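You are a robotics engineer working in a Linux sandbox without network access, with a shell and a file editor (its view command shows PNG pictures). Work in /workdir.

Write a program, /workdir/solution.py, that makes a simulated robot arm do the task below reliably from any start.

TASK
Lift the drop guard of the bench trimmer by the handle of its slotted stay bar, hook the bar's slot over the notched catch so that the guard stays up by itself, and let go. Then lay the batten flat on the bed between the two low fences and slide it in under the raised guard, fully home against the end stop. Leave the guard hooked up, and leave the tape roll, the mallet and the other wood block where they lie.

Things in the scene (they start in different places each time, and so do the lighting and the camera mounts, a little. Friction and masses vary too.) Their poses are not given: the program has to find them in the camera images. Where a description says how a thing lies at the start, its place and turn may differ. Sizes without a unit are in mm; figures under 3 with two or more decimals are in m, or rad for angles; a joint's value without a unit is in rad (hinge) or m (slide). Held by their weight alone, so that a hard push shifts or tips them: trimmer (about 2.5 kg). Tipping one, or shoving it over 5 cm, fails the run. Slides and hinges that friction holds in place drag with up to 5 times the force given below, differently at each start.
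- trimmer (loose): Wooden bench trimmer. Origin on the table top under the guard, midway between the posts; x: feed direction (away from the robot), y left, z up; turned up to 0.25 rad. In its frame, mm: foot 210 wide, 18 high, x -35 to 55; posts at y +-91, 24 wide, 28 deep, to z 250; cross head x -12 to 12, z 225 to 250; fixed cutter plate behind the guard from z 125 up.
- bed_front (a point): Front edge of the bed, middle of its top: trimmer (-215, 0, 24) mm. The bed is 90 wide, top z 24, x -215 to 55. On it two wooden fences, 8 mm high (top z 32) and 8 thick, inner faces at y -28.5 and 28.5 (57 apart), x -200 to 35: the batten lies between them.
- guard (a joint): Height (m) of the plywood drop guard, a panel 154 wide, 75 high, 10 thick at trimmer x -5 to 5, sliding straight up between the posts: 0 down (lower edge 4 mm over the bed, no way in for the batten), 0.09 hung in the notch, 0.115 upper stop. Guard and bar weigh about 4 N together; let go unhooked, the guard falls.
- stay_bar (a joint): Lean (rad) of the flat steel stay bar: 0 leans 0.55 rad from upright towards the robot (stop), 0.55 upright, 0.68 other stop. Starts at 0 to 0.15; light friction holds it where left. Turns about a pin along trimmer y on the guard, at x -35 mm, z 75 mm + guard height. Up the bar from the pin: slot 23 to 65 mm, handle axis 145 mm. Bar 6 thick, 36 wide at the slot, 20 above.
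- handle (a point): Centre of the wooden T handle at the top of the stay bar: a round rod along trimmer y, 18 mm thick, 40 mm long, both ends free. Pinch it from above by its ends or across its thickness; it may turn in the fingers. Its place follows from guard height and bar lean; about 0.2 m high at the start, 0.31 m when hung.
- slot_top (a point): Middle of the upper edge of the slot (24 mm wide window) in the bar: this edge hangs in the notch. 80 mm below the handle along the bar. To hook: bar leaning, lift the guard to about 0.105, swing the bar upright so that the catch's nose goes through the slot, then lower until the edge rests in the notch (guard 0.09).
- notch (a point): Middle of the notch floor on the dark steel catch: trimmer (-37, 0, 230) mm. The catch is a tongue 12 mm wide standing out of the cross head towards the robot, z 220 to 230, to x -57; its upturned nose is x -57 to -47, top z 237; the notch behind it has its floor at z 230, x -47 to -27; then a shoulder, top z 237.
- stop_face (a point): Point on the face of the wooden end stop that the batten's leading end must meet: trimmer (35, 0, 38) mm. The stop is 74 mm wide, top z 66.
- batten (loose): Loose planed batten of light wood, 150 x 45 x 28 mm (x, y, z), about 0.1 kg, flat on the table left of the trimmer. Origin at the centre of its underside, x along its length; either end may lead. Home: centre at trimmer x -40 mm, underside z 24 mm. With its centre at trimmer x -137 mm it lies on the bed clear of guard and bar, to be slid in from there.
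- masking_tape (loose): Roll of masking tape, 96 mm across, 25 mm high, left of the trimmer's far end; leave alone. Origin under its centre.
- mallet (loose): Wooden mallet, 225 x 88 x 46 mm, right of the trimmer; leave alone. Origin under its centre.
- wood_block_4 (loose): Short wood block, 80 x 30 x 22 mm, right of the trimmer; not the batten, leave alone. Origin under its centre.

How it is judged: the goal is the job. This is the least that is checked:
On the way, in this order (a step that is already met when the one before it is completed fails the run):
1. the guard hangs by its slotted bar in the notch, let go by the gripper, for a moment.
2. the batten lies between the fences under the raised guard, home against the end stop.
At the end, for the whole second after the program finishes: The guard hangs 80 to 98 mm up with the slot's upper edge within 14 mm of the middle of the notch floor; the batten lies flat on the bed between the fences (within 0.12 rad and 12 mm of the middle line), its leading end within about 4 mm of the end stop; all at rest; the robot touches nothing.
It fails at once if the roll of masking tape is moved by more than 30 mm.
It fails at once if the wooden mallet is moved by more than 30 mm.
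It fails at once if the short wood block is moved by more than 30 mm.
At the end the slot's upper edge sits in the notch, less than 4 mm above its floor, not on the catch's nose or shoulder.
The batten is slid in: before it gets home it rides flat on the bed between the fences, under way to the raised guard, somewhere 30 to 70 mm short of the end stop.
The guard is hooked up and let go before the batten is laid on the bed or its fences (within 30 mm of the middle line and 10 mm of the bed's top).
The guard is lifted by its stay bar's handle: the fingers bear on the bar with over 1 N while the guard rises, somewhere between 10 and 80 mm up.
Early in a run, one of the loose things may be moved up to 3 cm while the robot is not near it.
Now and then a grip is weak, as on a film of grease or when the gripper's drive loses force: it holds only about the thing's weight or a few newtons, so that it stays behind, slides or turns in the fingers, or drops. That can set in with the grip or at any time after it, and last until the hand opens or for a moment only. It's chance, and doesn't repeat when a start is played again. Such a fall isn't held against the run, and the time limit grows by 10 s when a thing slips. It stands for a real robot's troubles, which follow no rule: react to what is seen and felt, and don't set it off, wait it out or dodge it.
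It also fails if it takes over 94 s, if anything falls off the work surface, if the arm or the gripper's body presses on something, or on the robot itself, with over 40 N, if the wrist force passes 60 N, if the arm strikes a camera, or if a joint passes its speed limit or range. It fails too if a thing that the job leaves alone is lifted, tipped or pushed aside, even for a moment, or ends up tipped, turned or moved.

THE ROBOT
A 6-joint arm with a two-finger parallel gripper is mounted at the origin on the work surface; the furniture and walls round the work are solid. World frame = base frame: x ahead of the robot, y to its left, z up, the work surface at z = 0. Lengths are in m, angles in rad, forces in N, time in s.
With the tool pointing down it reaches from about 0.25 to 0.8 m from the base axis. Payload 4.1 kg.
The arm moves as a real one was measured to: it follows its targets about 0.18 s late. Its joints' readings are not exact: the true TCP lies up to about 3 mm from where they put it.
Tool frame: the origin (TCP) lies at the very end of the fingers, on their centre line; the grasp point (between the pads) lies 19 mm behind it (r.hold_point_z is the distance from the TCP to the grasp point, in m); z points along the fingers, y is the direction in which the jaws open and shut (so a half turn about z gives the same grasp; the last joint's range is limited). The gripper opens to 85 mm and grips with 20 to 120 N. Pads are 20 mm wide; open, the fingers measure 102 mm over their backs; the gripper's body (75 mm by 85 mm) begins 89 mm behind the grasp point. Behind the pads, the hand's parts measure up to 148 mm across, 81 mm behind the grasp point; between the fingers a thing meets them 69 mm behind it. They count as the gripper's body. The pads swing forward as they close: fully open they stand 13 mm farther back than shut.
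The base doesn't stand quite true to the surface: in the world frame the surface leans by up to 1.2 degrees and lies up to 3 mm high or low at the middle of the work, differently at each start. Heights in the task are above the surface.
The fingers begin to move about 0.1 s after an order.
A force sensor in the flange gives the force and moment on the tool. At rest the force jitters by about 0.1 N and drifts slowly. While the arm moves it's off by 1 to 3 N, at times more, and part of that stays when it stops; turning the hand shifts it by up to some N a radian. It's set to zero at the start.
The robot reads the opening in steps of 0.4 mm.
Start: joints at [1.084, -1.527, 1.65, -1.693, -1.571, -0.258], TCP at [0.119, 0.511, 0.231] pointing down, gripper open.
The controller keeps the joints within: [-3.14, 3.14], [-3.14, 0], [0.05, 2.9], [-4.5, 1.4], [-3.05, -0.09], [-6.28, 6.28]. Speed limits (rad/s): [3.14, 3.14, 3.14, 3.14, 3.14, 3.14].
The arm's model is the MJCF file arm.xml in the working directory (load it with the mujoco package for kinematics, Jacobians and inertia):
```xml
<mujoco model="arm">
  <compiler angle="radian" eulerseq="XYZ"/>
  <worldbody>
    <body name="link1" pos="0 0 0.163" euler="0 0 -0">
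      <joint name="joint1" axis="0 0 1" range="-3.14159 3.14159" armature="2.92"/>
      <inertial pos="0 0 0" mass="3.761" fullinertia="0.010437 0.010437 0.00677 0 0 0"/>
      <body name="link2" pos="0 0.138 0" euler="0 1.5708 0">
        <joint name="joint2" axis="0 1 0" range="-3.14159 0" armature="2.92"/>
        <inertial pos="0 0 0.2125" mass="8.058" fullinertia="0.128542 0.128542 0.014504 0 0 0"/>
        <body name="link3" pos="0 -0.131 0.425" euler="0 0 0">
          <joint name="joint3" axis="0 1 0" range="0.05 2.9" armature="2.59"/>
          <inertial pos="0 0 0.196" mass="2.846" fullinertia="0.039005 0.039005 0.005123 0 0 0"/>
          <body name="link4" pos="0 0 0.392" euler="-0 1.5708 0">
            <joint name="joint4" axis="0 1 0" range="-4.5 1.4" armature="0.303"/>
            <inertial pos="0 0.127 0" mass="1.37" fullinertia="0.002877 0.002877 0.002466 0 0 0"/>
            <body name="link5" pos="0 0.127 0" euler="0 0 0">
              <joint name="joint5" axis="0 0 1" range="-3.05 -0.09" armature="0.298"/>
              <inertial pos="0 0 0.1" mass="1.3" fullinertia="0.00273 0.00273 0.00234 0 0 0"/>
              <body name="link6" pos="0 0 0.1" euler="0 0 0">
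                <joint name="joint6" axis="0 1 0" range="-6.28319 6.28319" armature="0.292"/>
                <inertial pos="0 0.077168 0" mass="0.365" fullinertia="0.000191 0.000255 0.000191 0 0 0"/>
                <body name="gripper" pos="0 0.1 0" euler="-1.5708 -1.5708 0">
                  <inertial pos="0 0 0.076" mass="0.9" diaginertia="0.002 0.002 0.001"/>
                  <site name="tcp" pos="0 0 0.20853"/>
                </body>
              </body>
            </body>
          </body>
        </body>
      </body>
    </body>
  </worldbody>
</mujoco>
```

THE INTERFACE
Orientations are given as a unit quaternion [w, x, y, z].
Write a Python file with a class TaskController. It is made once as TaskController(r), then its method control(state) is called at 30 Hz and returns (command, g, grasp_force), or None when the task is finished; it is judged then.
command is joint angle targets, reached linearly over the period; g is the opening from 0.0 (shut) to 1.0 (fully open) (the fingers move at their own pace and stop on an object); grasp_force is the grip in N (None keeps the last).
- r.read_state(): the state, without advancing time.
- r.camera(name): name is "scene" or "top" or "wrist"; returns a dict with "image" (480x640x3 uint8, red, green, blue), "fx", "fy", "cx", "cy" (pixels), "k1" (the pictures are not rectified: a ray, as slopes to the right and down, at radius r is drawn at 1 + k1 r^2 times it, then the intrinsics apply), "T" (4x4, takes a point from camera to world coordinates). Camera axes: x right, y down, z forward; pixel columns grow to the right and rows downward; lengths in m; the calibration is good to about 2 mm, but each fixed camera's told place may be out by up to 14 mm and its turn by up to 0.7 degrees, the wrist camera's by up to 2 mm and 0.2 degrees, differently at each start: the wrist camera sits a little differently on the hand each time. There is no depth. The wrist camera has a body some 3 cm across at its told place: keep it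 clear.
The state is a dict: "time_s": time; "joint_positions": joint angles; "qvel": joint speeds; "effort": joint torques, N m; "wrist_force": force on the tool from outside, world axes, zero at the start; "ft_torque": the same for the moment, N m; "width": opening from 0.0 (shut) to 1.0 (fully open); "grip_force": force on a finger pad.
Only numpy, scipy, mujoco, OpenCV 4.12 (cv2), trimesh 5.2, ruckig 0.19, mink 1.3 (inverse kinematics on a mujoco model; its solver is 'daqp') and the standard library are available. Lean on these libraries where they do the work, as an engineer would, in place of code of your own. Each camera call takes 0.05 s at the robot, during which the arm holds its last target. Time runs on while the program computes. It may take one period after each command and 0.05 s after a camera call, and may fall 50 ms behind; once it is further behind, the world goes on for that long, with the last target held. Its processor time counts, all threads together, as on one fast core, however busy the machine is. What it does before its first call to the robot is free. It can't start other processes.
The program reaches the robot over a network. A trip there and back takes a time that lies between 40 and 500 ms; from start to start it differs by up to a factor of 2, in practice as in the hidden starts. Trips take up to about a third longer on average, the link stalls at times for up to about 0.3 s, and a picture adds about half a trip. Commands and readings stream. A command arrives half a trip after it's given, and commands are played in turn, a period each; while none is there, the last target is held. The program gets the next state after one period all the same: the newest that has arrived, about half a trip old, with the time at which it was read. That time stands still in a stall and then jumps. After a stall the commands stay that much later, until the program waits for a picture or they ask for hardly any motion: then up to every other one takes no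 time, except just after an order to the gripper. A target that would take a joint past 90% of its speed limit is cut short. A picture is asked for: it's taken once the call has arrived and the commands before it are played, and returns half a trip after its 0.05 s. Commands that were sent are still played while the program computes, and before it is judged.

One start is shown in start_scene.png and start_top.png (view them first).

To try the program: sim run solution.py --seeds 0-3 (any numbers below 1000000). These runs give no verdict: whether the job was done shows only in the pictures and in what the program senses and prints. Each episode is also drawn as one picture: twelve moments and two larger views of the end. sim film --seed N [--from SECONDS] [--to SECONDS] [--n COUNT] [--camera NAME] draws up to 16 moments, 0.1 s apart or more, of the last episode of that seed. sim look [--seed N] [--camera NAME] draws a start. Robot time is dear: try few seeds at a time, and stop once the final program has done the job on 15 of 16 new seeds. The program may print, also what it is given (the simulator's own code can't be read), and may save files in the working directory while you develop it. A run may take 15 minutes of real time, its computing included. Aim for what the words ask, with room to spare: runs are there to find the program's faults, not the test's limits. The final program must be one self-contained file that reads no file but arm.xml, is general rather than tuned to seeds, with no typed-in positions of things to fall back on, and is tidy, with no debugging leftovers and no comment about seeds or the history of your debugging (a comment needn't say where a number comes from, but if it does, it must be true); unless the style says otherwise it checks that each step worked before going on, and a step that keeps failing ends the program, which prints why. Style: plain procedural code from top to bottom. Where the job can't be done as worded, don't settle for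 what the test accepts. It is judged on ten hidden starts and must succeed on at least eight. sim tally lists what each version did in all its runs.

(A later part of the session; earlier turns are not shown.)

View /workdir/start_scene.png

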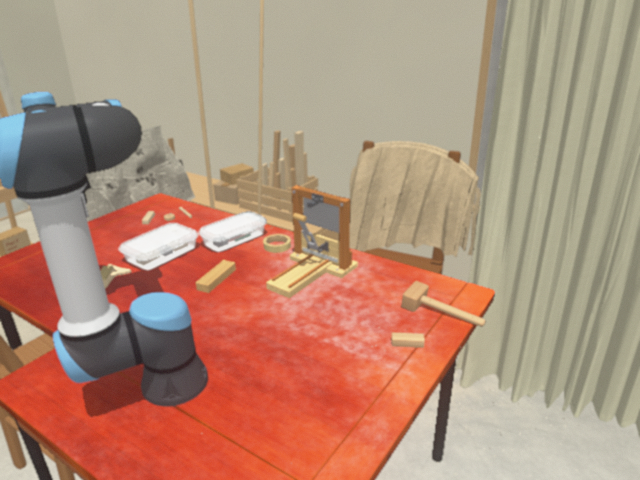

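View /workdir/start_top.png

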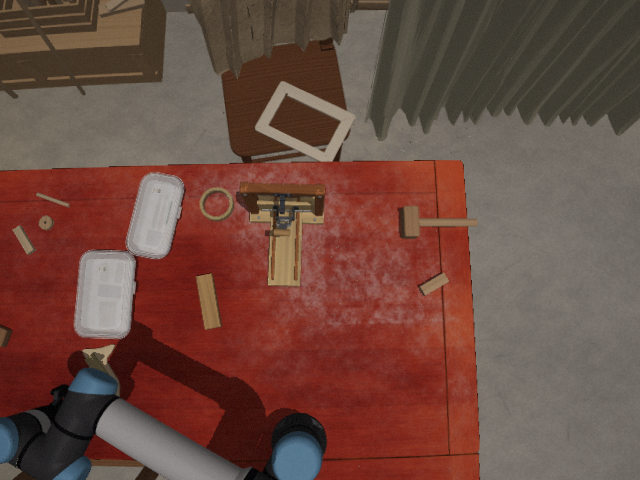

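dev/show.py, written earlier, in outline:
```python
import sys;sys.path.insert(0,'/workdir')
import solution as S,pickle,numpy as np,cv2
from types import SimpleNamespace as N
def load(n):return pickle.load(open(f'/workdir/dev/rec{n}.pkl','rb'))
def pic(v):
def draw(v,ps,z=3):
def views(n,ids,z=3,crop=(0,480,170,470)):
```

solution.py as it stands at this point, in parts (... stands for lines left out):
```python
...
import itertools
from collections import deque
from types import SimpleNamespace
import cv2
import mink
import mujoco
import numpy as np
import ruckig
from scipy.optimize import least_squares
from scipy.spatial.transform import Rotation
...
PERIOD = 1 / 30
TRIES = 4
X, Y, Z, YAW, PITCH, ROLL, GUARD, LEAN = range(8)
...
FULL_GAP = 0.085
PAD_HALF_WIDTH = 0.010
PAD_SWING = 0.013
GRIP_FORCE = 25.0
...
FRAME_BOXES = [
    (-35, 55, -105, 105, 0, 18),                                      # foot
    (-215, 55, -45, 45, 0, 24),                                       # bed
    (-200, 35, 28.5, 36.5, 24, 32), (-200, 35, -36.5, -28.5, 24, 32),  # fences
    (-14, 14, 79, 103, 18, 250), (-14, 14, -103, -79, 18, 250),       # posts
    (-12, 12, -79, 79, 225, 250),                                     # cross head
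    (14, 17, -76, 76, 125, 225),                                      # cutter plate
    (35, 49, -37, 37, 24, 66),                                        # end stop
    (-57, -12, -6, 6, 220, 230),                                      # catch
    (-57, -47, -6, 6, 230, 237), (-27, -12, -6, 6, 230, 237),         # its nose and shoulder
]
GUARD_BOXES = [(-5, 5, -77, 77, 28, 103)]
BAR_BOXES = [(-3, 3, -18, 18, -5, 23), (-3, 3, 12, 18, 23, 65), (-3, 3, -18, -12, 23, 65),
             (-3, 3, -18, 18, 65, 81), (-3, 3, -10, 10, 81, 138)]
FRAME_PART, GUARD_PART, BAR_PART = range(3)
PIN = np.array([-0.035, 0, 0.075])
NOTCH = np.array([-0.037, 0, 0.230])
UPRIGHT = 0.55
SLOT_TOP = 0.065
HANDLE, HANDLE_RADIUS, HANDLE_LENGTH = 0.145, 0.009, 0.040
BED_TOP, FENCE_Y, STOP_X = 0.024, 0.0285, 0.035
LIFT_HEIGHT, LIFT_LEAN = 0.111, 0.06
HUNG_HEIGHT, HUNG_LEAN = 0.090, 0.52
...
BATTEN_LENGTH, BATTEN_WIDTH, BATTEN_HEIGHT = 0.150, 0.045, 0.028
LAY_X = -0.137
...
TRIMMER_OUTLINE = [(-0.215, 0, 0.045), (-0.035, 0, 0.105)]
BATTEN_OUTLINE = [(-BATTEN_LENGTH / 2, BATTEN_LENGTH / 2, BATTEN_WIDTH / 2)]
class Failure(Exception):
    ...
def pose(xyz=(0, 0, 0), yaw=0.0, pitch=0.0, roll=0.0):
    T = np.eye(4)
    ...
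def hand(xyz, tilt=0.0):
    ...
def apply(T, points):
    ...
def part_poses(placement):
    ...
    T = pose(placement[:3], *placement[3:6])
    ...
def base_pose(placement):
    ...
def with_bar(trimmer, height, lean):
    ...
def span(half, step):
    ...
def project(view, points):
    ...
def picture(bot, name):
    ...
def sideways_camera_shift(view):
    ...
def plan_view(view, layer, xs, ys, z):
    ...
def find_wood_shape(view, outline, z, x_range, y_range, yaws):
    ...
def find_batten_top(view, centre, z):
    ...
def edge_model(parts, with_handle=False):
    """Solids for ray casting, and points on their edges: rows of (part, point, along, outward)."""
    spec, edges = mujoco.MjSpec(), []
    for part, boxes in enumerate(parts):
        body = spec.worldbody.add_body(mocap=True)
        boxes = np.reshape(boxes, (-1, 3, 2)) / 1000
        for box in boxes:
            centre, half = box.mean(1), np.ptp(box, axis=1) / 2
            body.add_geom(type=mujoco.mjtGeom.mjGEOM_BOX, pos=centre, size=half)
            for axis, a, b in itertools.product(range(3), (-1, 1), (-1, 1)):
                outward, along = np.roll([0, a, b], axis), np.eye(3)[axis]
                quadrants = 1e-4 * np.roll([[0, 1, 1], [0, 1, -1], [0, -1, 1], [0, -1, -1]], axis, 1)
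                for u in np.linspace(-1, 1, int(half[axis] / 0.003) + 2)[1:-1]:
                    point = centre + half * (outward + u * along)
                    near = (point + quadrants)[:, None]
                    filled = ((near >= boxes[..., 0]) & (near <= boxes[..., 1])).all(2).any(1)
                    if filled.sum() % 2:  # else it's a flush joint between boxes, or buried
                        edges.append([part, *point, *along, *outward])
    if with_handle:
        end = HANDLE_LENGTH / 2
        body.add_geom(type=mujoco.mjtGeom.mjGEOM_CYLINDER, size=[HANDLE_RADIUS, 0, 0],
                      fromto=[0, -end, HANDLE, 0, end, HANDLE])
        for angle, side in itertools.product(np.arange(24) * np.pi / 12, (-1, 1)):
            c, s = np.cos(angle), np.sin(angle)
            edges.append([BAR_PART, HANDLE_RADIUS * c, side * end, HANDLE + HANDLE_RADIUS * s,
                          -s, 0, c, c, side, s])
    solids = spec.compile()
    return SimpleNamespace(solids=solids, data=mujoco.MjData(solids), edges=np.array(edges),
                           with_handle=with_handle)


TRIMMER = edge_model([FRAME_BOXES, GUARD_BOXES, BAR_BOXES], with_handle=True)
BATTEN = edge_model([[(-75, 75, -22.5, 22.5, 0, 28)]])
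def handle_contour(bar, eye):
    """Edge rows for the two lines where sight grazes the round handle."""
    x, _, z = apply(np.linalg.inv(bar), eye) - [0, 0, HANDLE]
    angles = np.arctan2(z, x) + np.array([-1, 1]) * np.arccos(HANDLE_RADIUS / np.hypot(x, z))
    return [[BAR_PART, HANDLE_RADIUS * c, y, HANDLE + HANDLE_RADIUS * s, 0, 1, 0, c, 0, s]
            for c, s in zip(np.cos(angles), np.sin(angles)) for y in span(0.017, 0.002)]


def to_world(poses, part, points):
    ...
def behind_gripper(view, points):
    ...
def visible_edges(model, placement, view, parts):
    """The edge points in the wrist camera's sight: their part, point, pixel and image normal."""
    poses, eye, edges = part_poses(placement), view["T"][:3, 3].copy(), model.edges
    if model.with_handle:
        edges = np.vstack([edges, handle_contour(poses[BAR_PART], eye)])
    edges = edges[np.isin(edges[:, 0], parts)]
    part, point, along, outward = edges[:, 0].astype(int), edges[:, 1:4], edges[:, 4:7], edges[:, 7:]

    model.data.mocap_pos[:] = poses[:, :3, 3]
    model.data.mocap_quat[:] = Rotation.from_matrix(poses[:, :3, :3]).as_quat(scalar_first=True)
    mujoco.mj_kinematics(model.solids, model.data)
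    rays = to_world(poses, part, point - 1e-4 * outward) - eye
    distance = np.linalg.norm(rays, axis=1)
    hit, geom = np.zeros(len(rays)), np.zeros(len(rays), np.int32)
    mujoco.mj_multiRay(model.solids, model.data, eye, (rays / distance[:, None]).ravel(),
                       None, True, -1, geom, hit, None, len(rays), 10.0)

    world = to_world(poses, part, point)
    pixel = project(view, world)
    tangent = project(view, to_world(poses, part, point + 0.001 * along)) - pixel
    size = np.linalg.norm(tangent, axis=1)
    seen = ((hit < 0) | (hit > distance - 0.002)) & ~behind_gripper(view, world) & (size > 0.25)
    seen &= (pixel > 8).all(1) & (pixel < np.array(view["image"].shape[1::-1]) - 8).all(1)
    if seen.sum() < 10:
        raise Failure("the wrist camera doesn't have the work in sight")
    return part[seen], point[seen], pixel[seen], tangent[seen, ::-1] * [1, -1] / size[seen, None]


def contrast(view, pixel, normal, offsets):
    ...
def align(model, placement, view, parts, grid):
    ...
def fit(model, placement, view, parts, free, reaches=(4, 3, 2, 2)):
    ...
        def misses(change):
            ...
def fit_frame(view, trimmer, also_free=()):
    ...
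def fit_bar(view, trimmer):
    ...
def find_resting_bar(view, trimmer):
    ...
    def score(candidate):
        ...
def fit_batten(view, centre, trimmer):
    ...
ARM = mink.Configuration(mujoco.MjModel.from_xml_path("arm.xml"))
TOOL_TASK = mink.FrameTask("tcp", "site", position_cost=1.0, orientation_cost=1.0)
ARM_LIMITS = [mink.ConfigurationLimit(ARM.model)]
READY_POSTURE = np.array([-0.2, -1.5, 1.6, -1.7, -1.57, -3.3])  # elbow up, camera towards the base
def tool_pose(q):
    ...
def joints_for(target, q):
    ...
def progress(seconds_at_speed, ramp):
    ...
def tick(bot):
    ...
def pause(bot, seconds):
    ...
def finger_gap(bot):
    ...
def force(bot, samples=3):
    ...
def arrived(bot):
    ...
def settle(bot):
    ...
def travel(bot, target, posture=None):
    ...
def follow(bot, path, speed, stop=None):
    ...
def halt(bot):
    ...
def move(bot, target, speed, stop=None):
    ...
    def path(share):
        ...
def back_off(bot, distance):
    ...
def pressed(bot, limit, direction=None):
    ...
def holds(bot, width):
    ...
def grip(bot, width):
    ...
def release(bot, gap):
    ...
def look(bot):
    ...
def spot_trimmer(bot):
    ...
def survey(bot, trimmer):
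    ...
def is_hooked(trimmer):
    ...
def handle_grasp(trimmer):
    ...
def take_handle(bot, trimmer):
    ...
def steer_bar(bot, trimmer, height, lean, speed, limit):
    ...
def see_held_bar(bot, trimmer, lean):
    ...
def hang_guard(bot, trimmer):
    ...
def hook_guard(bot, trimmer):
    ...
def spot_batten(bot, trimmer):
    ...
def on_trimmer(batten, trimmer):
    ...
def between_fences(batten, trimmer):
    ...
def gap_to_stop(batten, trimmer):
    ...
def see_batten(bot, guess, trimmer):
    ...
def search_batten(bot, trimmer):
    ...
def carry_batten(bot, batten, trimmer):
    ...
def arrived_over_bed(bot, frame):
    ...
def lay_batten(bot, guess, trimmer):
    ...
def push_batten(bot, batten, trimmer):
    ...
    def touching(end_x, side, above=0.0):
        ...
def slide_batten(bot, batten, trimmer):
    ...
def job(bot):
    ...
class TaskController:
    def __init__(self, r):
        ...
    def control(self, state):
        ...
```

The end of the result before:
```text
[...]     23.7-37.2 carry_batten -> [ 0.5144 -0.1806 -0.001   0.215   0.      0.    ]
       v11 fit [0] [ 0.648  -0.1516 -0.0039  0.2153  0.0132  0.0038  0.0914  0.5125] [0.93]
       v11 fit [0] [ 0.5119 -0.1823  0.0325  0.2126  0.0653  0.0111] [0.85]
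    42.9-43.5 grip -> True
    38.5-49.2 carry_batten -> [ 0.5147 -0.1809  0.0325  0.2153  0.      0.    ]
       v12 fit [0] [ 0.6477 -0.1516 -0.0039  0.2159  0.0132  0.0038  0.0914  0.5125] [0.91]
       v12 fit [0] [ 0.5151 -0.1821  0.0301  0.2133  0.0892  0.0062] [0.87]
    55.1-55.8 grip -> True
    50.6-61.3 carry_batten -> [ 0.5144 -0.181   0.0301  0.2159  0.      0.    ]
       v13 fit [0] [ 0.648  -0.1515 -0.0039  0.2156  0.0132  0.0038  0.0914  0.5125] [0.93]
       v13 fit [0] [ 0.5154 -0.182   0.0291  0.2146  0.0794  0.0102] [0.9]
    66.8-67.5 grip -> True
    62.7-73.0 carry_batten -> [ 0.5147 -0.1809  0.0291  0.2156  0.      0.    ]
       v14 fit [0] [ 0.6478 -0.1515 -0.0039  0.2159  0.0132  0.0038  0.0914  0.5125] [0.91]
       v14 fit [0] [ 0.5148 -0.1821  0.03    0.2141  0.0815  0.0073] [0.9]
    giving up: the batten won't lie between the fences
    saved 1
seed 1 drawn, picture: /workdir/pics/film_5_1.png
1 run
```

```bash
cd /workdir/dev; python -c "
from show import *
views(1,[8,11]);forces(1,14.6,18.6,3);print();forces(1,26,37.2,4);print();forces(1,41.5,49,4)"
```

View /tmp/a.png

```text
14.60 [-93.2   0.8 295. ] [-93.3   0.6 295.4] [-0.1  0.1  0. ] 38.4 25.9
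14.95 [-93.2   0.8 295. ] [-93.3   0.6 295.4] [0.  0.1 0. ] 38.4 25.9
15.05 [-93.2   0.8 295. ] [-92.3   0.6 295.9] [-0.2  0.3 -0. ] 38.4 25.9
15.15 [-93.2   0.8 295. ] [-89.9   0.7 297.1] [-0.9  0.1 -0.1] 38.4 25.9
15.22 [-93.1   0.9 295. ] [-87.    0.7 298.5] [-3.9  1.   0.1] 38.4 26.1
15.35 [-91.8   0.8 295.7] [-84.    0.7 299.7] [-3.2  0.6 -0.1] 38.4 26.0
15.45 [-89.5   0.8 296.8] [-81.    0.7 300.9] [-3.9  1.   0.7] 38.4 26.1
15.53 [-87.2   0.8 297.9] [-77.9   0.7 302. ] [-3.9  1.8  0.6] 38.4 26.1
15.65 [-83.8   0.8 299.3] [-74.8   0.7 303.1] [-3.9  1.6  0.4] 38.4 26.1
15.75 [-81.3   0.9 300.4] [-71.7   0.7 304. ] [-3.9  2.1  0.2] 38.4 26.1
15.84 [-79.    0.8 301.2] [-68.6   0.7 304.9] [-3.9  1.2  0.3] 38.4 26.1
15.94 [-76.2   0.9 302.2] [-65.4   0.7 305.7] [-3.1  1.2  0.8] 38.4 26.1
16.04 [-73.1   0.9 303.2] [-62.2   0.7 306.4] [-3.7  1.5  0.3] 38.4 26.1
16.15 [-69.7   0.9 304.1] [-59.    0.7 307. ] [-3.2  1.7  0.3] 38.4 26.1
16.25 [-66.6   0.9 304.9] [-55.8   0.7 307.5] [-3.3  2.2  0.1] 38.4 26.1
16.35 [-63.4   0.9 305.7] [-52.6   0.8 307.9] [-3.4  1.5  0.3] 38.4 26.1
16.45 [-60.2   0.9 306.3] [-49.3   0.8 308.3] [-2.6  2.2  0.1] 38.4 26.1
16.53 [-57.5   0.9 306.8] [-46.1   0.8 308.6] [-3.   2.5  0. ] 38.4 26.1
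16.65 [-53.8   0.9 307.4] [-42.8   0.8 308.7] [-2.8  2.2  0.3] 38.4 26.1
16.74 [-50.8   0.9 307.7] [-39.7   0.8 308.8] [-2.4  2.6  0.3] 38.4 26.1
16.85 [-47.3   0.9 308.1] [-38.    0.8 308.8] [-2.2  2.5 -0.4] 38.4 26.1
16.94 [-44.3   0.9 308.3] [-37.8   0.8 308.8] [-2.2  2.3  0.4] 38.4 26.1
17.03 [-41.5   1.  308.4] [-37.8   0.8 308.8] [-1.7  2.   0. ] 38.4 26.1
17.15 [-39.    1.  308.4] [-37.8   0.8 308.8] [-1.6  2.6 -0.4] 38.4 26.1
17.24 [-38.2   1.  308.4] [-37.8   0.8 308.8] [-1.9  2.4 -0.7] 38.4 26.1
17.35 [-37.9   1.  308.4] [-37.8   0.8 308.8] [-2.   2.1 -1.2] 38.4 26.1
17.45 [-37.8   1.  308.4] [-37.8   0.8 308.8] [-2.   2.3 -0.9] 38.4 26.1
17.52 [-37.8   1.  308.4] [-37.8   0.8 308.8] [-1.8  1.9 -1.1] 38.4 26.1
17.65 [-37.8   1.  308.4] [-37.8   0.8 308.8] [-2.   1.9 -1.2] 38.4 26.1
17.75 [-37.8   1.  308.4] [-37.8   0.8 308.8] [-1.8  1.8 -1. ] 38.4 26.1
17.85 [-37.8   1.  308.4] [-37.8   0.8 308.8] [-1.9  2.  -1. ] 38.4 26.1
17.95 [-37.8   1.  308.4] [-37.8   0.8 308.8] [-2.   2.1 -1.1] 38.4 26.1
18.27 [-37.8   1.  308.4] [-37.8   0.8 308.8] [-1.8  1.9 -1.2] 38.4 26.1
18.35 [-37.8   1.  308.4] [-37.8   0.8 308.8] [-1.8  1.9 -1.1] 38.4 26.1
18.48 [-37.8   0.8 308.8] [-37.8   0.8 308.8] [-2.   0.3  3.5] 55.5 0.0
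18.57 [-37.8   0.8 308.8] [-37.8   0.8 309.4] [-2.   0.4  3.4] 63.9 0.0

26.03 [-117.4  365.8   56.9] [-117.3  365.7   41.7] [-0.1 -0.2  0.3] 65.0 0.0
26.17 [-117.4  365.7   50.7] [-117.2  365.7   33.7] [-0.3  0.7 -0.2] 65.0 0.0
26.30 [-117.3  365.7   43.2] [-117.1  365.6   25.7] [-0.  -0.1 -0.2] 65.0 0.0
26.43 [-117.2  365.7   35.8] [-117.   365.6   17.7] [-0.4  0.  -0.2] 65.0 0.0
26.57 [-117.1  365.6   27.3] [-116.9  365.6   11.4] [-0.2  0.5 -0.5] 65.0 0.0
26.70 [-117.   365.6   19.4] [-116.9  365.6   10. ] [-0.7  0.5 -0.1] 65.0 0.0
26.80 [-116.9  365.6   14.6] [-116.9  365.6   10. ] [-0.7 -0.1  0.1] 65.0 0.0
26.97 [-117.   365.6   10.8] [-116.9  365.6   10. ] [-0.5  0.3 -0.6] 65.0 0.0
27.09 [-116.9  365.6   10.2] [-116.9  365.6   10. ] [-0.2  0.4 -0.4] 65.0 0.0
27.23 [-116.9  365.6   10. ] [-116.9  365.6   10. ] [-0.2  0.  -0.5] 65.0 0.0
27.37 [-116.9  365.6   10. ] [-116.9  365.6   10. ] [-0.2  0.2 -0.5] 49.0 0.0
27.50 [-116.6  365.5   10.3] [-116.9  365.6   10. ] [-0.8  0.2  4.5] 43.3 27.5
27.63 [-116.6  365.5   10.3] [-116.9  365.6   10. ] [-0.7  0.2  4.6] 43.3 27.5
27.77 [-116.6  365.5   10.3] [-116.9  365.6   10.1] [-0.8  0.2  4.5] 43.3 27.5
27.90 [-116.6  365.5   10.3] [-116.9  365.6   14. ] [-0.7  0.   4.3] 43.3 27.5
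28.02 [-116.9  365.6   10.5] [-116.9  365.6   24.9] [-0.2  0.3 -1.5] 43.3 27.0
28.16 [-117.1  365.6   14.1] [-116.8  365.6   38.2] [-0.1  0.7 -1.8] 43.3 27.0
28.30 [-117.   365.6   24. ] [-116.8  365.5   50.1] [ 0.1  0.1 -1.9] 43.3 27.0
28.43 [-116.8  365.6   36.3] [-116.8  365.5   55.5] [-0.7 -0.2 -1.7] 43.3 27.0
28.57 [-116.7  365.5   46.9] [-116.8  365.5   56. ] [-0.4 -0.1 -1.2] 43.3 27.0
28.70 [-116.7  365.5   53.1] [-116.8  365.5   56. ] [-0.2  0.2 -1.5] 43.3 27.0
28.82 [-116.7  365.5   55.2] [-116.8  365.5   56. ] [-0.   0.3 -1.4] 43.3 27.0
28.97 [-116.8  365.6   55.8] [-116.9  365.5   56. ] [ 0.   0.3 -1.7] 43.3 27.0
29.10 [-116.8  365.5   55.9] [-121.3  365.5   56. ] [ 0.1  0.6 -1.7] 43.3 27.0
29.22 [-117.1  365.5   55.9] [-130.4  365.5   56. ] [ 0.2  0.6 -1.6] 43.3 27.0
29.37 [-121.3  365.5   55.9] [-136.4  365.5   56. ] [ 0.3  0.8 -1.1] 43.3 27.0
29.50 [-128.8  365.5   55.9] [-137.   365.5   56. ] [-0.1  0.7 -1.2] 43.3 27.0
29.63 [-134.4  365.6   56. ] [-137.   365.5   56. ] [ 0.1 -0.2 -1.1] 43.3 27.0
29.76 [-136.3  365.6   56. ] [-137.   365.5   56. ] [-0.4  0.1 -1.4] 43.3 27.0
29.90 [-136.9  365.6   55.9] [-137.   364.9   56. ] [-0.1  0.1 -1.4] 43.3 27.0
30.03 [-137.   365.5   55.9] [-137.   357.6   56. ] [-0.2  0.3 -1.3] 43.3 27.0
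30.16 [-137.   364.6   55.9] [-137.  340.   56.] [-0.4  0.8 -1.2] 43.3 27.0
30.30 [-137.   357.6   55.9] [-137.   314.5   56. ] [ 0.1  1.5 -0.9] 43.3 27.0
30.43 [-136.9  342.    55.9] [-137.   287.9   56. ] [ 1.1  0.7 -1.1] 43.3 27.0
30.55 [-136.8  322.1   56. ] [-137.   261.2   56. ] [ 0.1  0.6 -1.4] 43.3 27.0
30.70 [-136.7  293.2   56. ] [-137.   234.5   56. ] [ 0.3  0.4 -1.3] 43.3 27.0
30.83 [-136.6  266.8   56. ] [-137.   207.9   56. ] [ 0.3 -0.3 -0.9] 43.3 27.0
30.97 [-136.6  240.2   56. ] [-137.   181.2   56. ] [ 1.9 -0.4 -2.1] 43.3 27.0
31.10 [-136.6  213.6   55.9] [-137.   154.5   56. ] [ 2.4  0.2 -1.9] 43.3 27.0
31.23 [-136.6  188.6   56. ] [-137.   127.9   56. ] [ 1.8  0.3 -0.5] 43.3 27.0
31.36 [-136.6  161.9   56. ] [-137.   101.2   56. ] [ 2.1 -0.  -0. ] 43.3 27.0
31.50 [-136.6  133.6   56. ] [-137.    74.5   56. ] [ 1.9  0.1 -0.3] 43.3 27.0
31.63 [-136.6  107.    56. ] [-137.    47.9   56. ] [ 3.6 -0.5 -1.9] 43.3 27.0
31.77 [-136.6   80.3   56. ] [-137.   23.   56.] [ 3.  -1.2 -1.2] 43.3 27.0
31.90 [-136.6   53.7   56. ] [-137.     6.5   56. ] [ 3.2 -1.2 -1.5] 43.3 27.0
32.03 [-136.7   29.3   56. ] [-137.     0.4   56. ] [ 2.9 -1.9 -1.4] 43.3 27.0
32.16 [-136.9   12.6   55.9] [-137.    0.   56.] [ 3.4 -1.8 -1.3] 43.3 27.0
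32.30 [-137.     3.3   55.9] [-137.    0.   56.] [ 3.5 -1.6 -0.8] 43.3 27.0
32.42 [-137.     0.9   55.9] [-137.    0.   56.] [ 3.5 -0.7 -1.1] 43.3 27.0
32.56 [-137.     0.2   55.9] [-137.    0.   56.] [ 3.4 -1.  -1. ] 43.3 27.0
32.69 [-137.     0.1   55.9] [-137.    0.   56.] [ 3.1 -1.1 -0.9] 43.3 27.0
32.83 [-137.     0.1   55.9] [-137.     0.    55.3] [ 3.2 -0.8 -0.9] 43.3 27.0
32.96 [-137.     0.    55.9] [-137.     0.    54.2] [ 3.2 -0.8 -0.8] 43.3 27.0
33.10 [-137.     0.    55.3] [-137.    0.   53.] [ 3.  -0.9 -0.9] 43.3 27.0
33.23 [-137.     0.    54.4] [-137.     0.    51.8] [ 3.1 -1.2 -0.4] 43.3 27.0
33.37 [-137.     0.    53.1] [-137.     0.    50.6] [ 3.2 -1.3 -0.8] 43.3 27.0
33.50 [-137.     0.    51.9] [-137.     0.    49.4] [ 3.2 -1.1 -0.8] 43.3 27.0
33.62 [-137.     0.    50.8] [-137.     0.    48.2] [ 3.1 -1.1 -0.7] 43.3 27.0
33.77 [-137.     0.    49.5] [-137.    0.   47.] [ 3.8 -1.3 -1. ] 43.3 27.0
33.89 [-137.     0.    48.4] [-137.     0.    45.8] [ 3.4 -1.4 -1. ] 43.3 27.0
34.03 [-137.     0.    47.1] [-137.     0.    44.6] [ 3.7 -1.6 -1.3] 43.3 27.0
34.16 [-137.    0.   46.] [-137.     0.    43.4] [ 3.5 -1.4 -1. ] 43.3 27.0
34.30 [-137.     0.    44.7] [-137.     0.    42.2] [ 3.3 -1.6 -0.7] 43.3 27.0
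34.43 [-137.     0.    43.5] [-137.    0.   41.] [ 3.4 -1.6 -0.7] 43.3 27.0
34.57 [-137.     0.    42.3] [-137.     0.    39.8] [ 3.3 -1.3 -0.4] 43.3 27.0
34.69 [-137.     0.    41.2] [-137.     0.    38.6] [ 3.3 -1.4 -0.6] 43.3 27.0
34.83 [-137.     0.    39.9] [-137.     0.    37.4] [ 3.5 -1.6 -0.9] 43.3 27.0
34.96 [-137.     0.    38.8] [-137.     0.    36.2] [ 3.6 -1.7 -0.7] 43.3 27.0
35.10 [-137.     0.    37.5] [-137.    0.   35.] [ 3.6 -1.3 -0.4] 43.3 27.0
35.23 [-137.     0.    36.3] [-137.     0.    33.8] [ 3.4 -1.1 -0.6] 43.3 27.0
35.35 [-137.     0.    35.3] [-137.     0.    32.6] [ 2.7 -1.1  1.4] 43.3 27.2
35.50 [-136.7   -0.4   34.9] [-137.    -0.    34.6] [-2.7  3.4 20.4] 43.3 28.9
35.63 [-136.5   -0.6   34.8] [-137.    -0.    35.1] [-3.1  3.8 21.9] 43.3 29.0
35.76 [-136.6   -0.5   35.1] [-137.    -0.    35.1] [ 4.3 -2.6  3.1] 43.3 27.3
35.88 [-136.8   -0.3   35.2] [-137.    -0.    35.1] [ 4.1 -1.6  1.4] 43.3 27.2
36.02 [-136.8   -0.2   35.3] [-137.    -0.    35.1] [ 3.8 -1.6  1.3] 43.3 27.2
36.17 [-136.8   -0.2   35.3] [-137.    -0.    35.1] [ 3.6 -1.2  0.8] 43.7 19.2
36.29 [-137.    -0.    35.1] [-137.    -0.    35.1] [ 3.2 -0.9  0.6] 61.6 0.0
36.43 [-137.    -0.    35.1] [-137.    -0.    37.9] [ 3.1 -1.2  0.2] 65.0 0.0
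36.56 [-137.    -0.    35.3] [-137.    -0.    49.2] [ 3.2 -0.9 -0.2] 65.0 0.0
36.69 [-137.1    0.    37.9] [-137.    -0.    67.3] [ 3.4 -1.9 -0.1] 65.0 0.0
36.82 [-137.1    0.1   46.5] [-137.    -0.    84.5] [ 3.  -1.4 -1.6] 65.0 0.0
36.97 [-136.9   -0.1   64.1] [-137.    -0.    93.6] [ 3.1 -0.6  0.3] 65.0 0.0
37.10 [-136.8   -0.2   80.2] [-137.    -0.    95.1] [ 3.5 -1.  -0.2] 65.0 0.0

41.56 [-140.8   -0.6   94.5] [-140.7   -0.6   86.3] [ 0.1 -0.   0.3] 65.0 0.0
41.70 [-140.8   -0.6   93.8] [-140.6   -0.7   78.3] [-0.2  0.   0.2] 65.0 0.0
41.83 [-140.7   -0.7   90.9] [-140.5   -0.7   70.3] [ 0.  -0.4 -0. ] 65.0 0.0
41.96 [-140.7   -0.7   84.9] [-140.4   -0.7   62.3] [ 0.  -0.   0.1] 65.0 0.0
42.10 [-140.6   -0.7   76.9] [-140.3   -0.8   54.3] [-0.2 -0.5  0.1] 65.0 0.0
42.23 [-140.5   -0.7   69. ] [-140.2   -0.8   47.2] [-0.2 -0.6  0.1] 65.0 0.0
42.36 [-140.4   -0.8   61.5] [-140.2   -0.8   44.7] [ 0.5 -0.3 -0.1] 65.0 0.0
42.49 [-140.3   -0.8   53.6] [-140.2   -0.8   44.6] [ 0.2 -0.5 -0.7] 65.0 0.0
42.62 [-140.3   -0.8   48. ] [-140.2   -0.8   44.6] [-0.1  0.1 -0.5] 65.0 0.0
42.76 [-140.2   -0.8   45.4] [-140.2   -0.8   44.6] [-0.1 -0.5 -0.5] 65.0 0.0
42.90 [-140.2   -0.8   44.8] [-140.2   -0.8   44.6] [-0.3 -0.5 -0.8] 65.0 0.0
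43.03 [-140.2   -0.8   44.7] [-140.2   -0.8   44.6] [-0.3 -0.4 -0.5] 65.0 0.0
43.16 [-140.2   -0.8   44.7] [-140.2   -0.8   44.6] [-0.4 -0.5 -0.6] 50.6 0.0
43.30 [-140.   -1.   45.] [-140.2   -0.8   44.6] [-1.2  0.2  4.3] 43.0 26.1
43.43 [-140.   -1.   45.] [-140.2   -0.8   44.6] [-1.5  0.1  4.3] 43.0 26.1
43.55 [-140.   -1.   45.] [-140.2   -0.8   44.8] [-1.4  0.2  4.1] 43.0 26.1
43.68 [-140.   -1.   45.] [-140.2   -0.8   48.4] [-1.4  0.1  4.3] 43.0 26.1
43.83 [-140.2   -0.8   45.2] [-140.1   -0.8   55.5] [-0.1 -0.1 -1.9] 43.0 25.7
43.96 [-140.3   -0.7   47.9] [-140.1   -0.8   59.4] [-0.2 -0.1 -1.2] 43.0 25.7
44.10 [-140.1   -0.8   54. ] [-140.1   -0.8   59.6] [ 0.  -0.8 -1.1] 43.0 25.7
44.23 [-140.    -0.9   58. ] [-140.1   -0.8   59.6] [-0.2 -0.1 -1.4] 43.0 25.7
44.37 [-140.1   -0.8   59.2] [-140.1   -0.8   59.6] [ 0.2 -0.2 -1.8] 43.0 25.7
44.50 [-140.1   -0.8   59.5] [-140.1   -0.8   59.6] [ 0.2 -0.1 -1.8] 43.0 25.7
44.63 [-140.1   -0.8   59.5] [-139.4   -0.7   59.6] [ 0.2 -0.3 -2. ] 43.0 25.7
44.77 [-140.1   -0.8   59.6] [-137.2   -0.    59.6] [ 0.3 -0.2 -2. ] 43.0 25.7
44.89 [-139.4   -0.6   59.6] [-137.     0.    59.6] [ 0.2 -0.8 -1.6] 43.0 25.7
45.01 [-138.    -0.2   59.6] [-137.     0.    59.6] [ 0.3 -0.5 -1.7] 43.0 25.7
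45.15 [-137.3   -0.    59.6] [-137.     0.    59.6] [-0.1 -0.4 -1.5] 43.0 25.7
45.30 [-137.1    0.    59.6] [-137.     0.    59.6] [ 0.1 -0.4 -1.3] 43.0 25.7
45.43 [-137.1    0.    59.6] [-137.     0.    59.2] [-0.2 -0.5 -1.4] 43.0 25.7
45.56 [-137.     0.    59.5] [-137.     0.    58.1] [ 0.1 -0.6 -1.3] 43.0 25.7
45.69 [-137.     0.    59.2] [-137.     0.    56.9] [-0.1 -0.6 -1.4] 43.0 25.7
45.83 [-137.     0.    58.2] [-137.     0.    55.7] [ 0.1 -0.6 -1.4] 43.0 25.7
45.97 [-137.     0.    57.1] [-137.     0.    54.5] [-0.  -0.2 -1.1] 43.0 25.7
46.08 [-137.    0.   56.] [-137.     0.    53.3] [-0.5  0.1 -1.4] 43.0 25.7
46.18 [-137.     0.    55.1] [-137.     0.    52.1] [-0.3 -0.4 -1.5] 43.0 25.7
46.37 [-137.1    0.    53.5] [-137.     0.    50.9] [ 0.  -0.3 -1.2] 43.0 25.7
46.49 [-137.     0.    52.8] [-137.     0.    49.7] [-0.3 -0.1 -0.7] 43.0 25.7
46.63 [-137.     0.    51.6] [-137.     0.    48.5] [-0.3 -0.5 -1.3] 43.0 25.7
46.74 [-137.     0.    50.7] [-137.     0.    47.3] [ 0.1 -0.6 -1. ] 43.0 25.7
46.89 [-137.     0.    49.4] [-137.     0.    46.1] [ 0.3 -0.3 -1.1] 43.0 25.7
47.02 [-137.     0.    48.2] [-137.     0.    44.9] [-0.  -0.3 -0.8] 43.0 25.7
47.14 [-137.     0.    47.1] [-137.     0.    43.7] [ 0.2 -0.  -1.2] 43.0 25.7
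47.30 [-137.     0.    45.7] [-137.     0.    42.5] [-0.5 -0.3 -0.6] 43.0 25.7
47.43 [-136.9   -0.2   44.9] [-137.    -0.    43.1] [-3.9  2.7 12.4] 43.0 26.7
47.56 [-136.6   -0.5   44.7] [-137.    -0.1   45. ] [-8.4  6.4 28.2] 43.0 28.0
47.70 [-136.5   -0.7   44.7] [-137.    -0.1   45. ] [-8.8  6.4 29.1] 43.0 28.1
47.82 [-136.5   -0.5   45. ] [-137.    -0.1   45. ] [ 0.3 -0.7  6.2] 43.0 26.2
47.97 [-136.8   -0.3   45.1] [-137.    -0.1   45. ] [ 0.8 -0.9  1.1] 43.0 25.8
48.10 [-136.8   -0.2   45.1] [-137.    -0.1   45. ] [ 0.8 -0.6  0.9] 43.0 25.8
48.23 [-136.9   -0.1   45. ] [-137.    -0.1   45. ] [ 0.5 -0.3 -0.2] 51.3 0.0
48.37 [-137.    -0.1   45. ] [-137.    -0.1   45.2] [ 0.6 -0.1 -0.1] 65.0 0.0
48.48 [-137.    -0.1   45. ] [-137.    -0.1   49.7] [ 0.5 -0.3 -0.1] 65.0 0.0
48.62 [-137.    -0.    45.4] [-137.    -0.1   63.2] [ 0.2 -0.1 -0.5] 65.0 0.0
48.77 [-137.1    0.    49.9] [-137.    -0.1   81.9] [ 1.  0. -1.] 65.0 0.0
48.90 [-137.    -0.    61.6] [-137.    -0.    97.6] [ 0.3 -0.6 -0.6] 65.0 0.0
```

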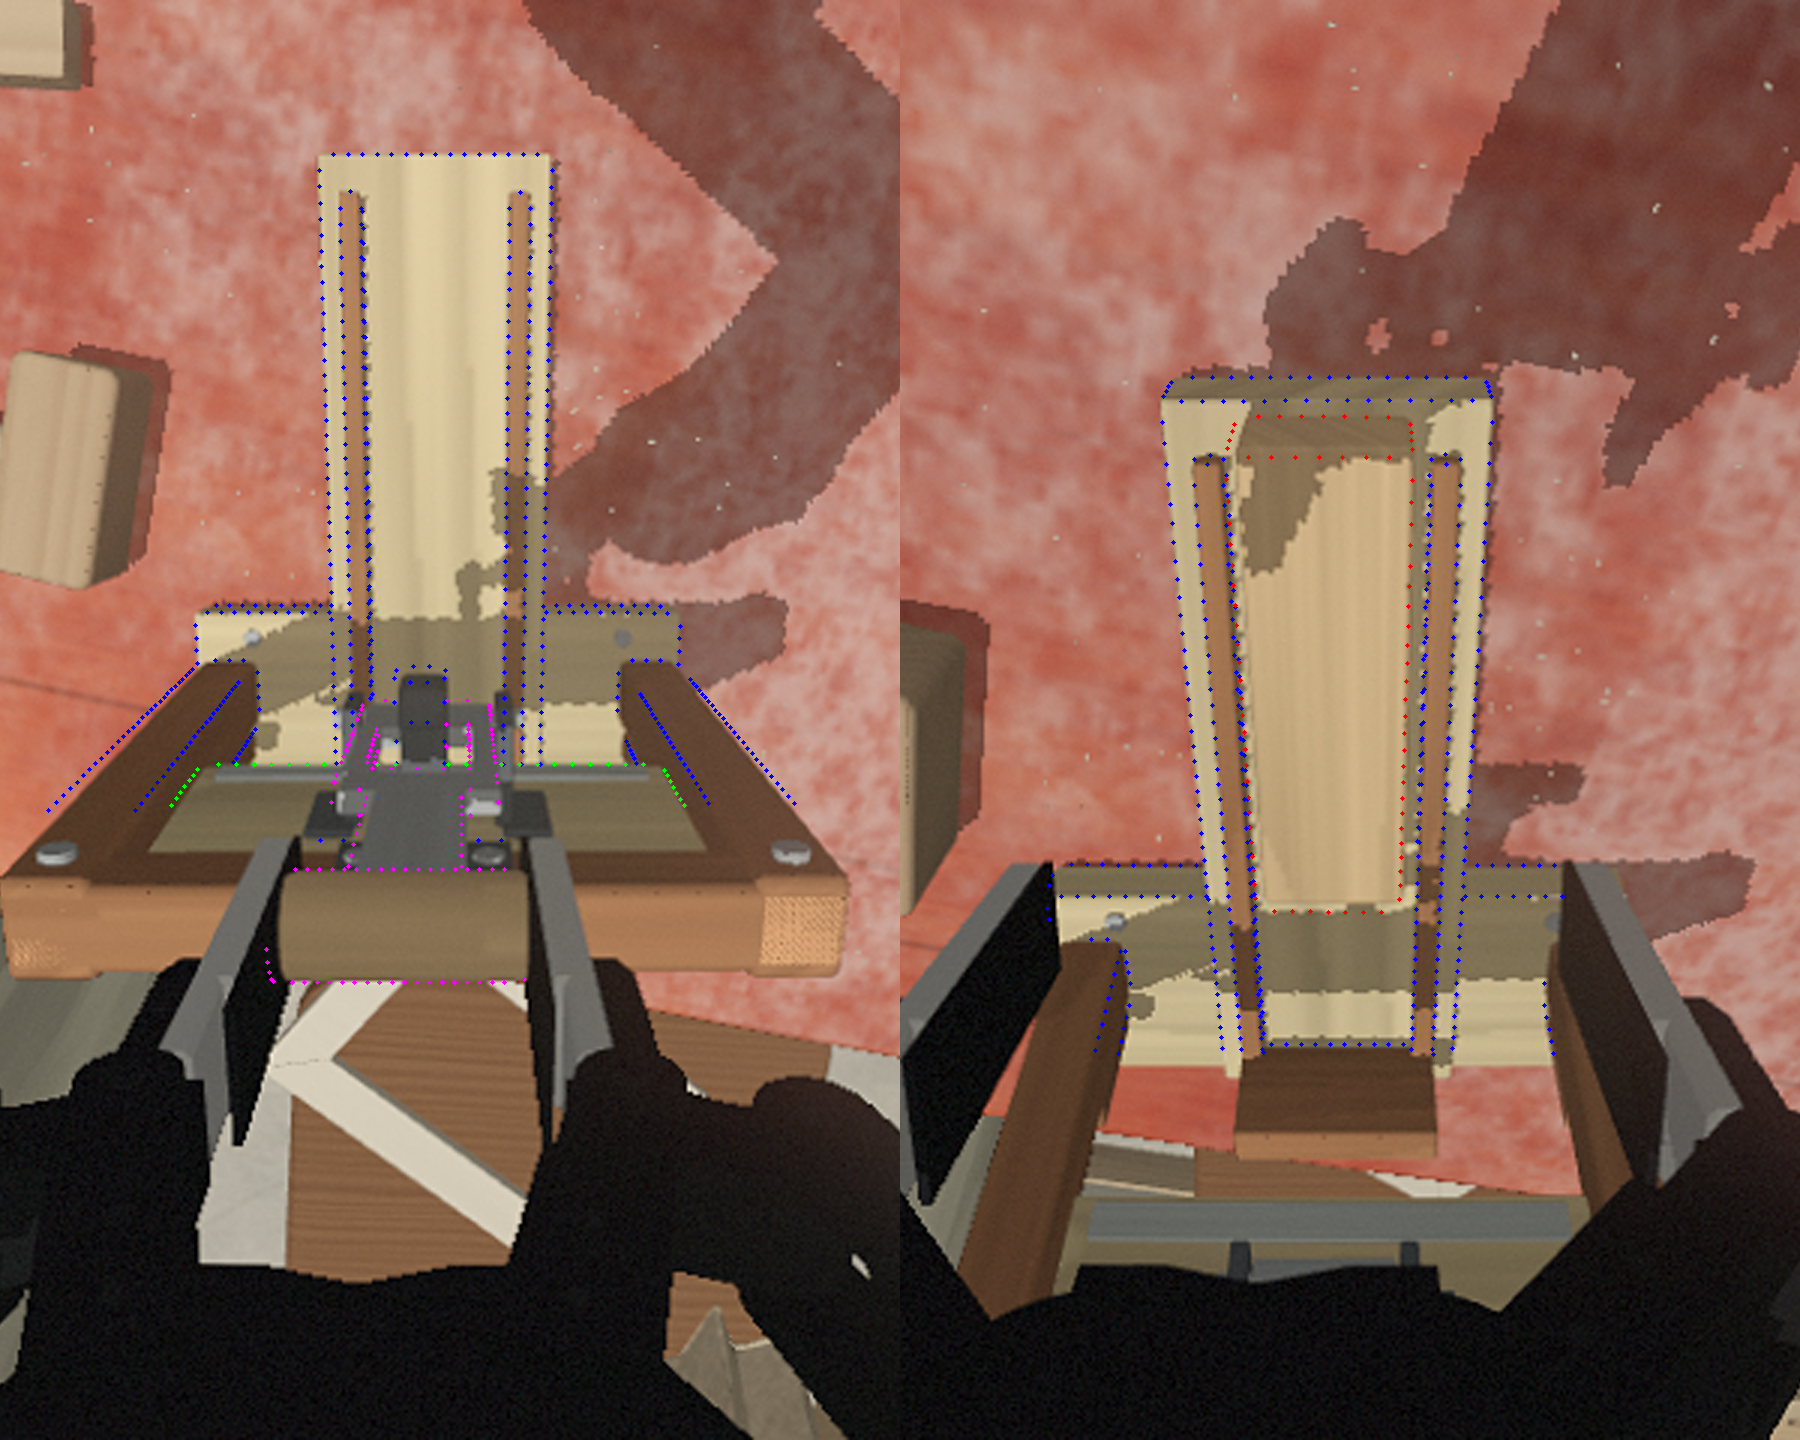

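```bash
cd /workdir; python - <<'E'
s=open('solution.py').read()
s=s.replace('''                    if filled.sum() % 2:  # else it's a flush joint between boxes, or buried
                        edges.append([part, *point, *along, *outward])
''','''                    if filled.sum() % 2:  # else it's a flush joint between boxes, or buried
                        rounded = filled.sum() == 1 and part != BAR_PART and point[Z] > 0
                        edges.append([part, *point, *along, *(outward * rounded)])
''')
s=s.replace("-s, 0, c, c, side, s])","-s, 0, c, 0, 0, 0])").replace("0, 1, 0, c, 0, s]","0, 1, 0, 0, 0, 0]")
s=s.replace("point - 1e-4 * outward) - eye","point) - eye\n    point = point - ROUNDING * outward")
s=s.replace("TRIES = 4\n","TRIES = 4\nROUNDING = 0.0\n")
open('/tmp/sol_r.py','w').write(s)
E
cd dev; cat > t3.py <<'E'
import sys;sys.path.insert(0,'/tmp')
import sol_r;sys.modules['solution']=sol_r
from show import *
R=load(1)
F={f[0]:f[1] for f in R['fits'] if len(f[1])==8}
vs={i:pic(R['views'][i]) for i in (5,6,7,8,9,11)}
for r in (0,.0003,.0006,.0009):
    S.ROUNDING=r;print(r)
    for i,v in vs.items():
        p,s=S.fit(S.TRIMMER,F[i],v,[0],{0:.01,1:.01,2:.015,3:.05,4:.015,5:.015},(4,3,2,2,2))
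        s2=0
        if i<10:p2,s2=S.fit(S.TRIMMER,p,v,[1,2],{1:.002,6:.005,7:.05},(3,2,2));p[6:]=p2[6:]
        print(i,p,np.round(s,2),np.round(s2,2),round(p2[1]-p[1],4))
E
python t3.py
```

```text
0
5 [ 0.6478 -0.1514 -0.003   0.2141  0.0099  0.0042  0.0001  0.1215] [0.84] [0.8  0.97] 0.0001
6 [ 0.6471 -0.1513 -0.0024  0.2156  0.0128  0.0057 -0.0004  0.1216] [0.84] [0.94 0.93] 0.0002
7 [ 0.649  -0.1507 -0.0056  0.2164  0.0179  0.0068  0.1117  0.0579] [0.91] [0.92 0.67] 0.0004
8 [ 0.6476 -0.1521 -0.0043  0.2142  0.0294  0.001   0.1041  0.5649] [0.77] [0.9  0.35] 0.0002
9 [ 0.6478 -0.1511 -0.0041  0.2161  0.0144  0.0057  0.0913  0.5124] [0.89] [0.77 0.88] 0.0001
11 [ 0.6478 -0.1514 -0.0024  0.2159  0.0078  0.008   0.0914  0.5125] [0.93] 0 0.0004
0.0003
5 [ 0.6475 -0.1514 -0.0026  0.215   0.0103  0.0052  0.      0.1209] [0.86] [0.82 0.96] 0.0001
6 [ 0.6466 -0.1514 -0.0022  0.2155  0.0167  0.0045 -0.0001  0.1155] [0.87] [0.96 0.93] 0.0001
7 [ 0.6483 -0.1509 -0.0042  0.2158  0.0149  0.0052  0.1114  0.0468] [0.91] [0.9  0.89] 0.0003
8 [ 0.6474 -0.152  -0.0025  0.2151  0.027   0.0012  0.1126  0.5097] [0.77] [0.77 0.36] 0.0
9 [ 0.6476 -0.1512 -0.0035  0.2158  0.0139  0.0058  0.091   0.5106] [0.89] [0.77 0.88] 0.0002
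11 [ 0.6471 -0.1516 -0.0016  0.2159  0.0147  0.0082  0.0914  0.5125] [0.92] 0 0.0005
0.0006
5 [ 0.647  -0.1514 -0.0021  0.2156  0.012   0.0056 -0.0001  0.1192] [0.87] [0.76 0.97] 0.0002
6 [ 0.6465 -0.1516 -0.002   0.2144  0.0149  0.0029  0.0003  0.1162] [0.86] [0.94 0.92] -0.0
7 [ 0.6479 -0.1511 -0.0032  0.2148  0.0149  0.0048  0.1102  0.0632] [0.89] [0.92 0.69] 0.0
8 [ 0.6473 -0.152  -0.0002  0.2147  0.0252 -0.0001  0.1105  0.5238] [0.76] [0.81 0.42] -0.0002
9 [ 0.6474 -0.1513 -0.003   0.2154  0.0159  0.005   0.0907  0.5063] [0.91] [0.77 0.89] 0.0001
11 [ 0.646  -0.1518 -0.0004  0.2157  0.0196  0.0069  0.0914  0.5125] [0.86] 0 0.0005
0.0009
5 [ 0.6467 -0.1514 -0.0018  0.2154  0.0129  0.0056  0.0004  0.115 ] [0.85] [0.78 0.95] 0.0003
6 [ 0.6461 -0.1516 -0.0027  0.2141  0.0189  0.0005  0.0012  0.112 ] [0.75] [0.9  0.88] -0.0004
7 [ 0.6476 -0.1511 -0.0023  0.2139  0.0135  0.0047  0.1096  0.0666] [0.8] [0.73 0.66] -0.0001
8 [ 0.6472 -0.1521  0.0016  0.2145  0.0231 -0.0009  0.1089  0.5323] [0.7] [0.68 0.42] -0.0006
9 [ 0.6473 -0.1514 -0.002   0.2138  0.0126  0.0042  0.0896  0.5163] [0.86] [0.77 0.88] -0.0001
11 [ 0.6447 -0.1521  0.001   0.2157  0.0266  0.0057  0.0914  0.5125] [0.76] 0 0.0006
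```

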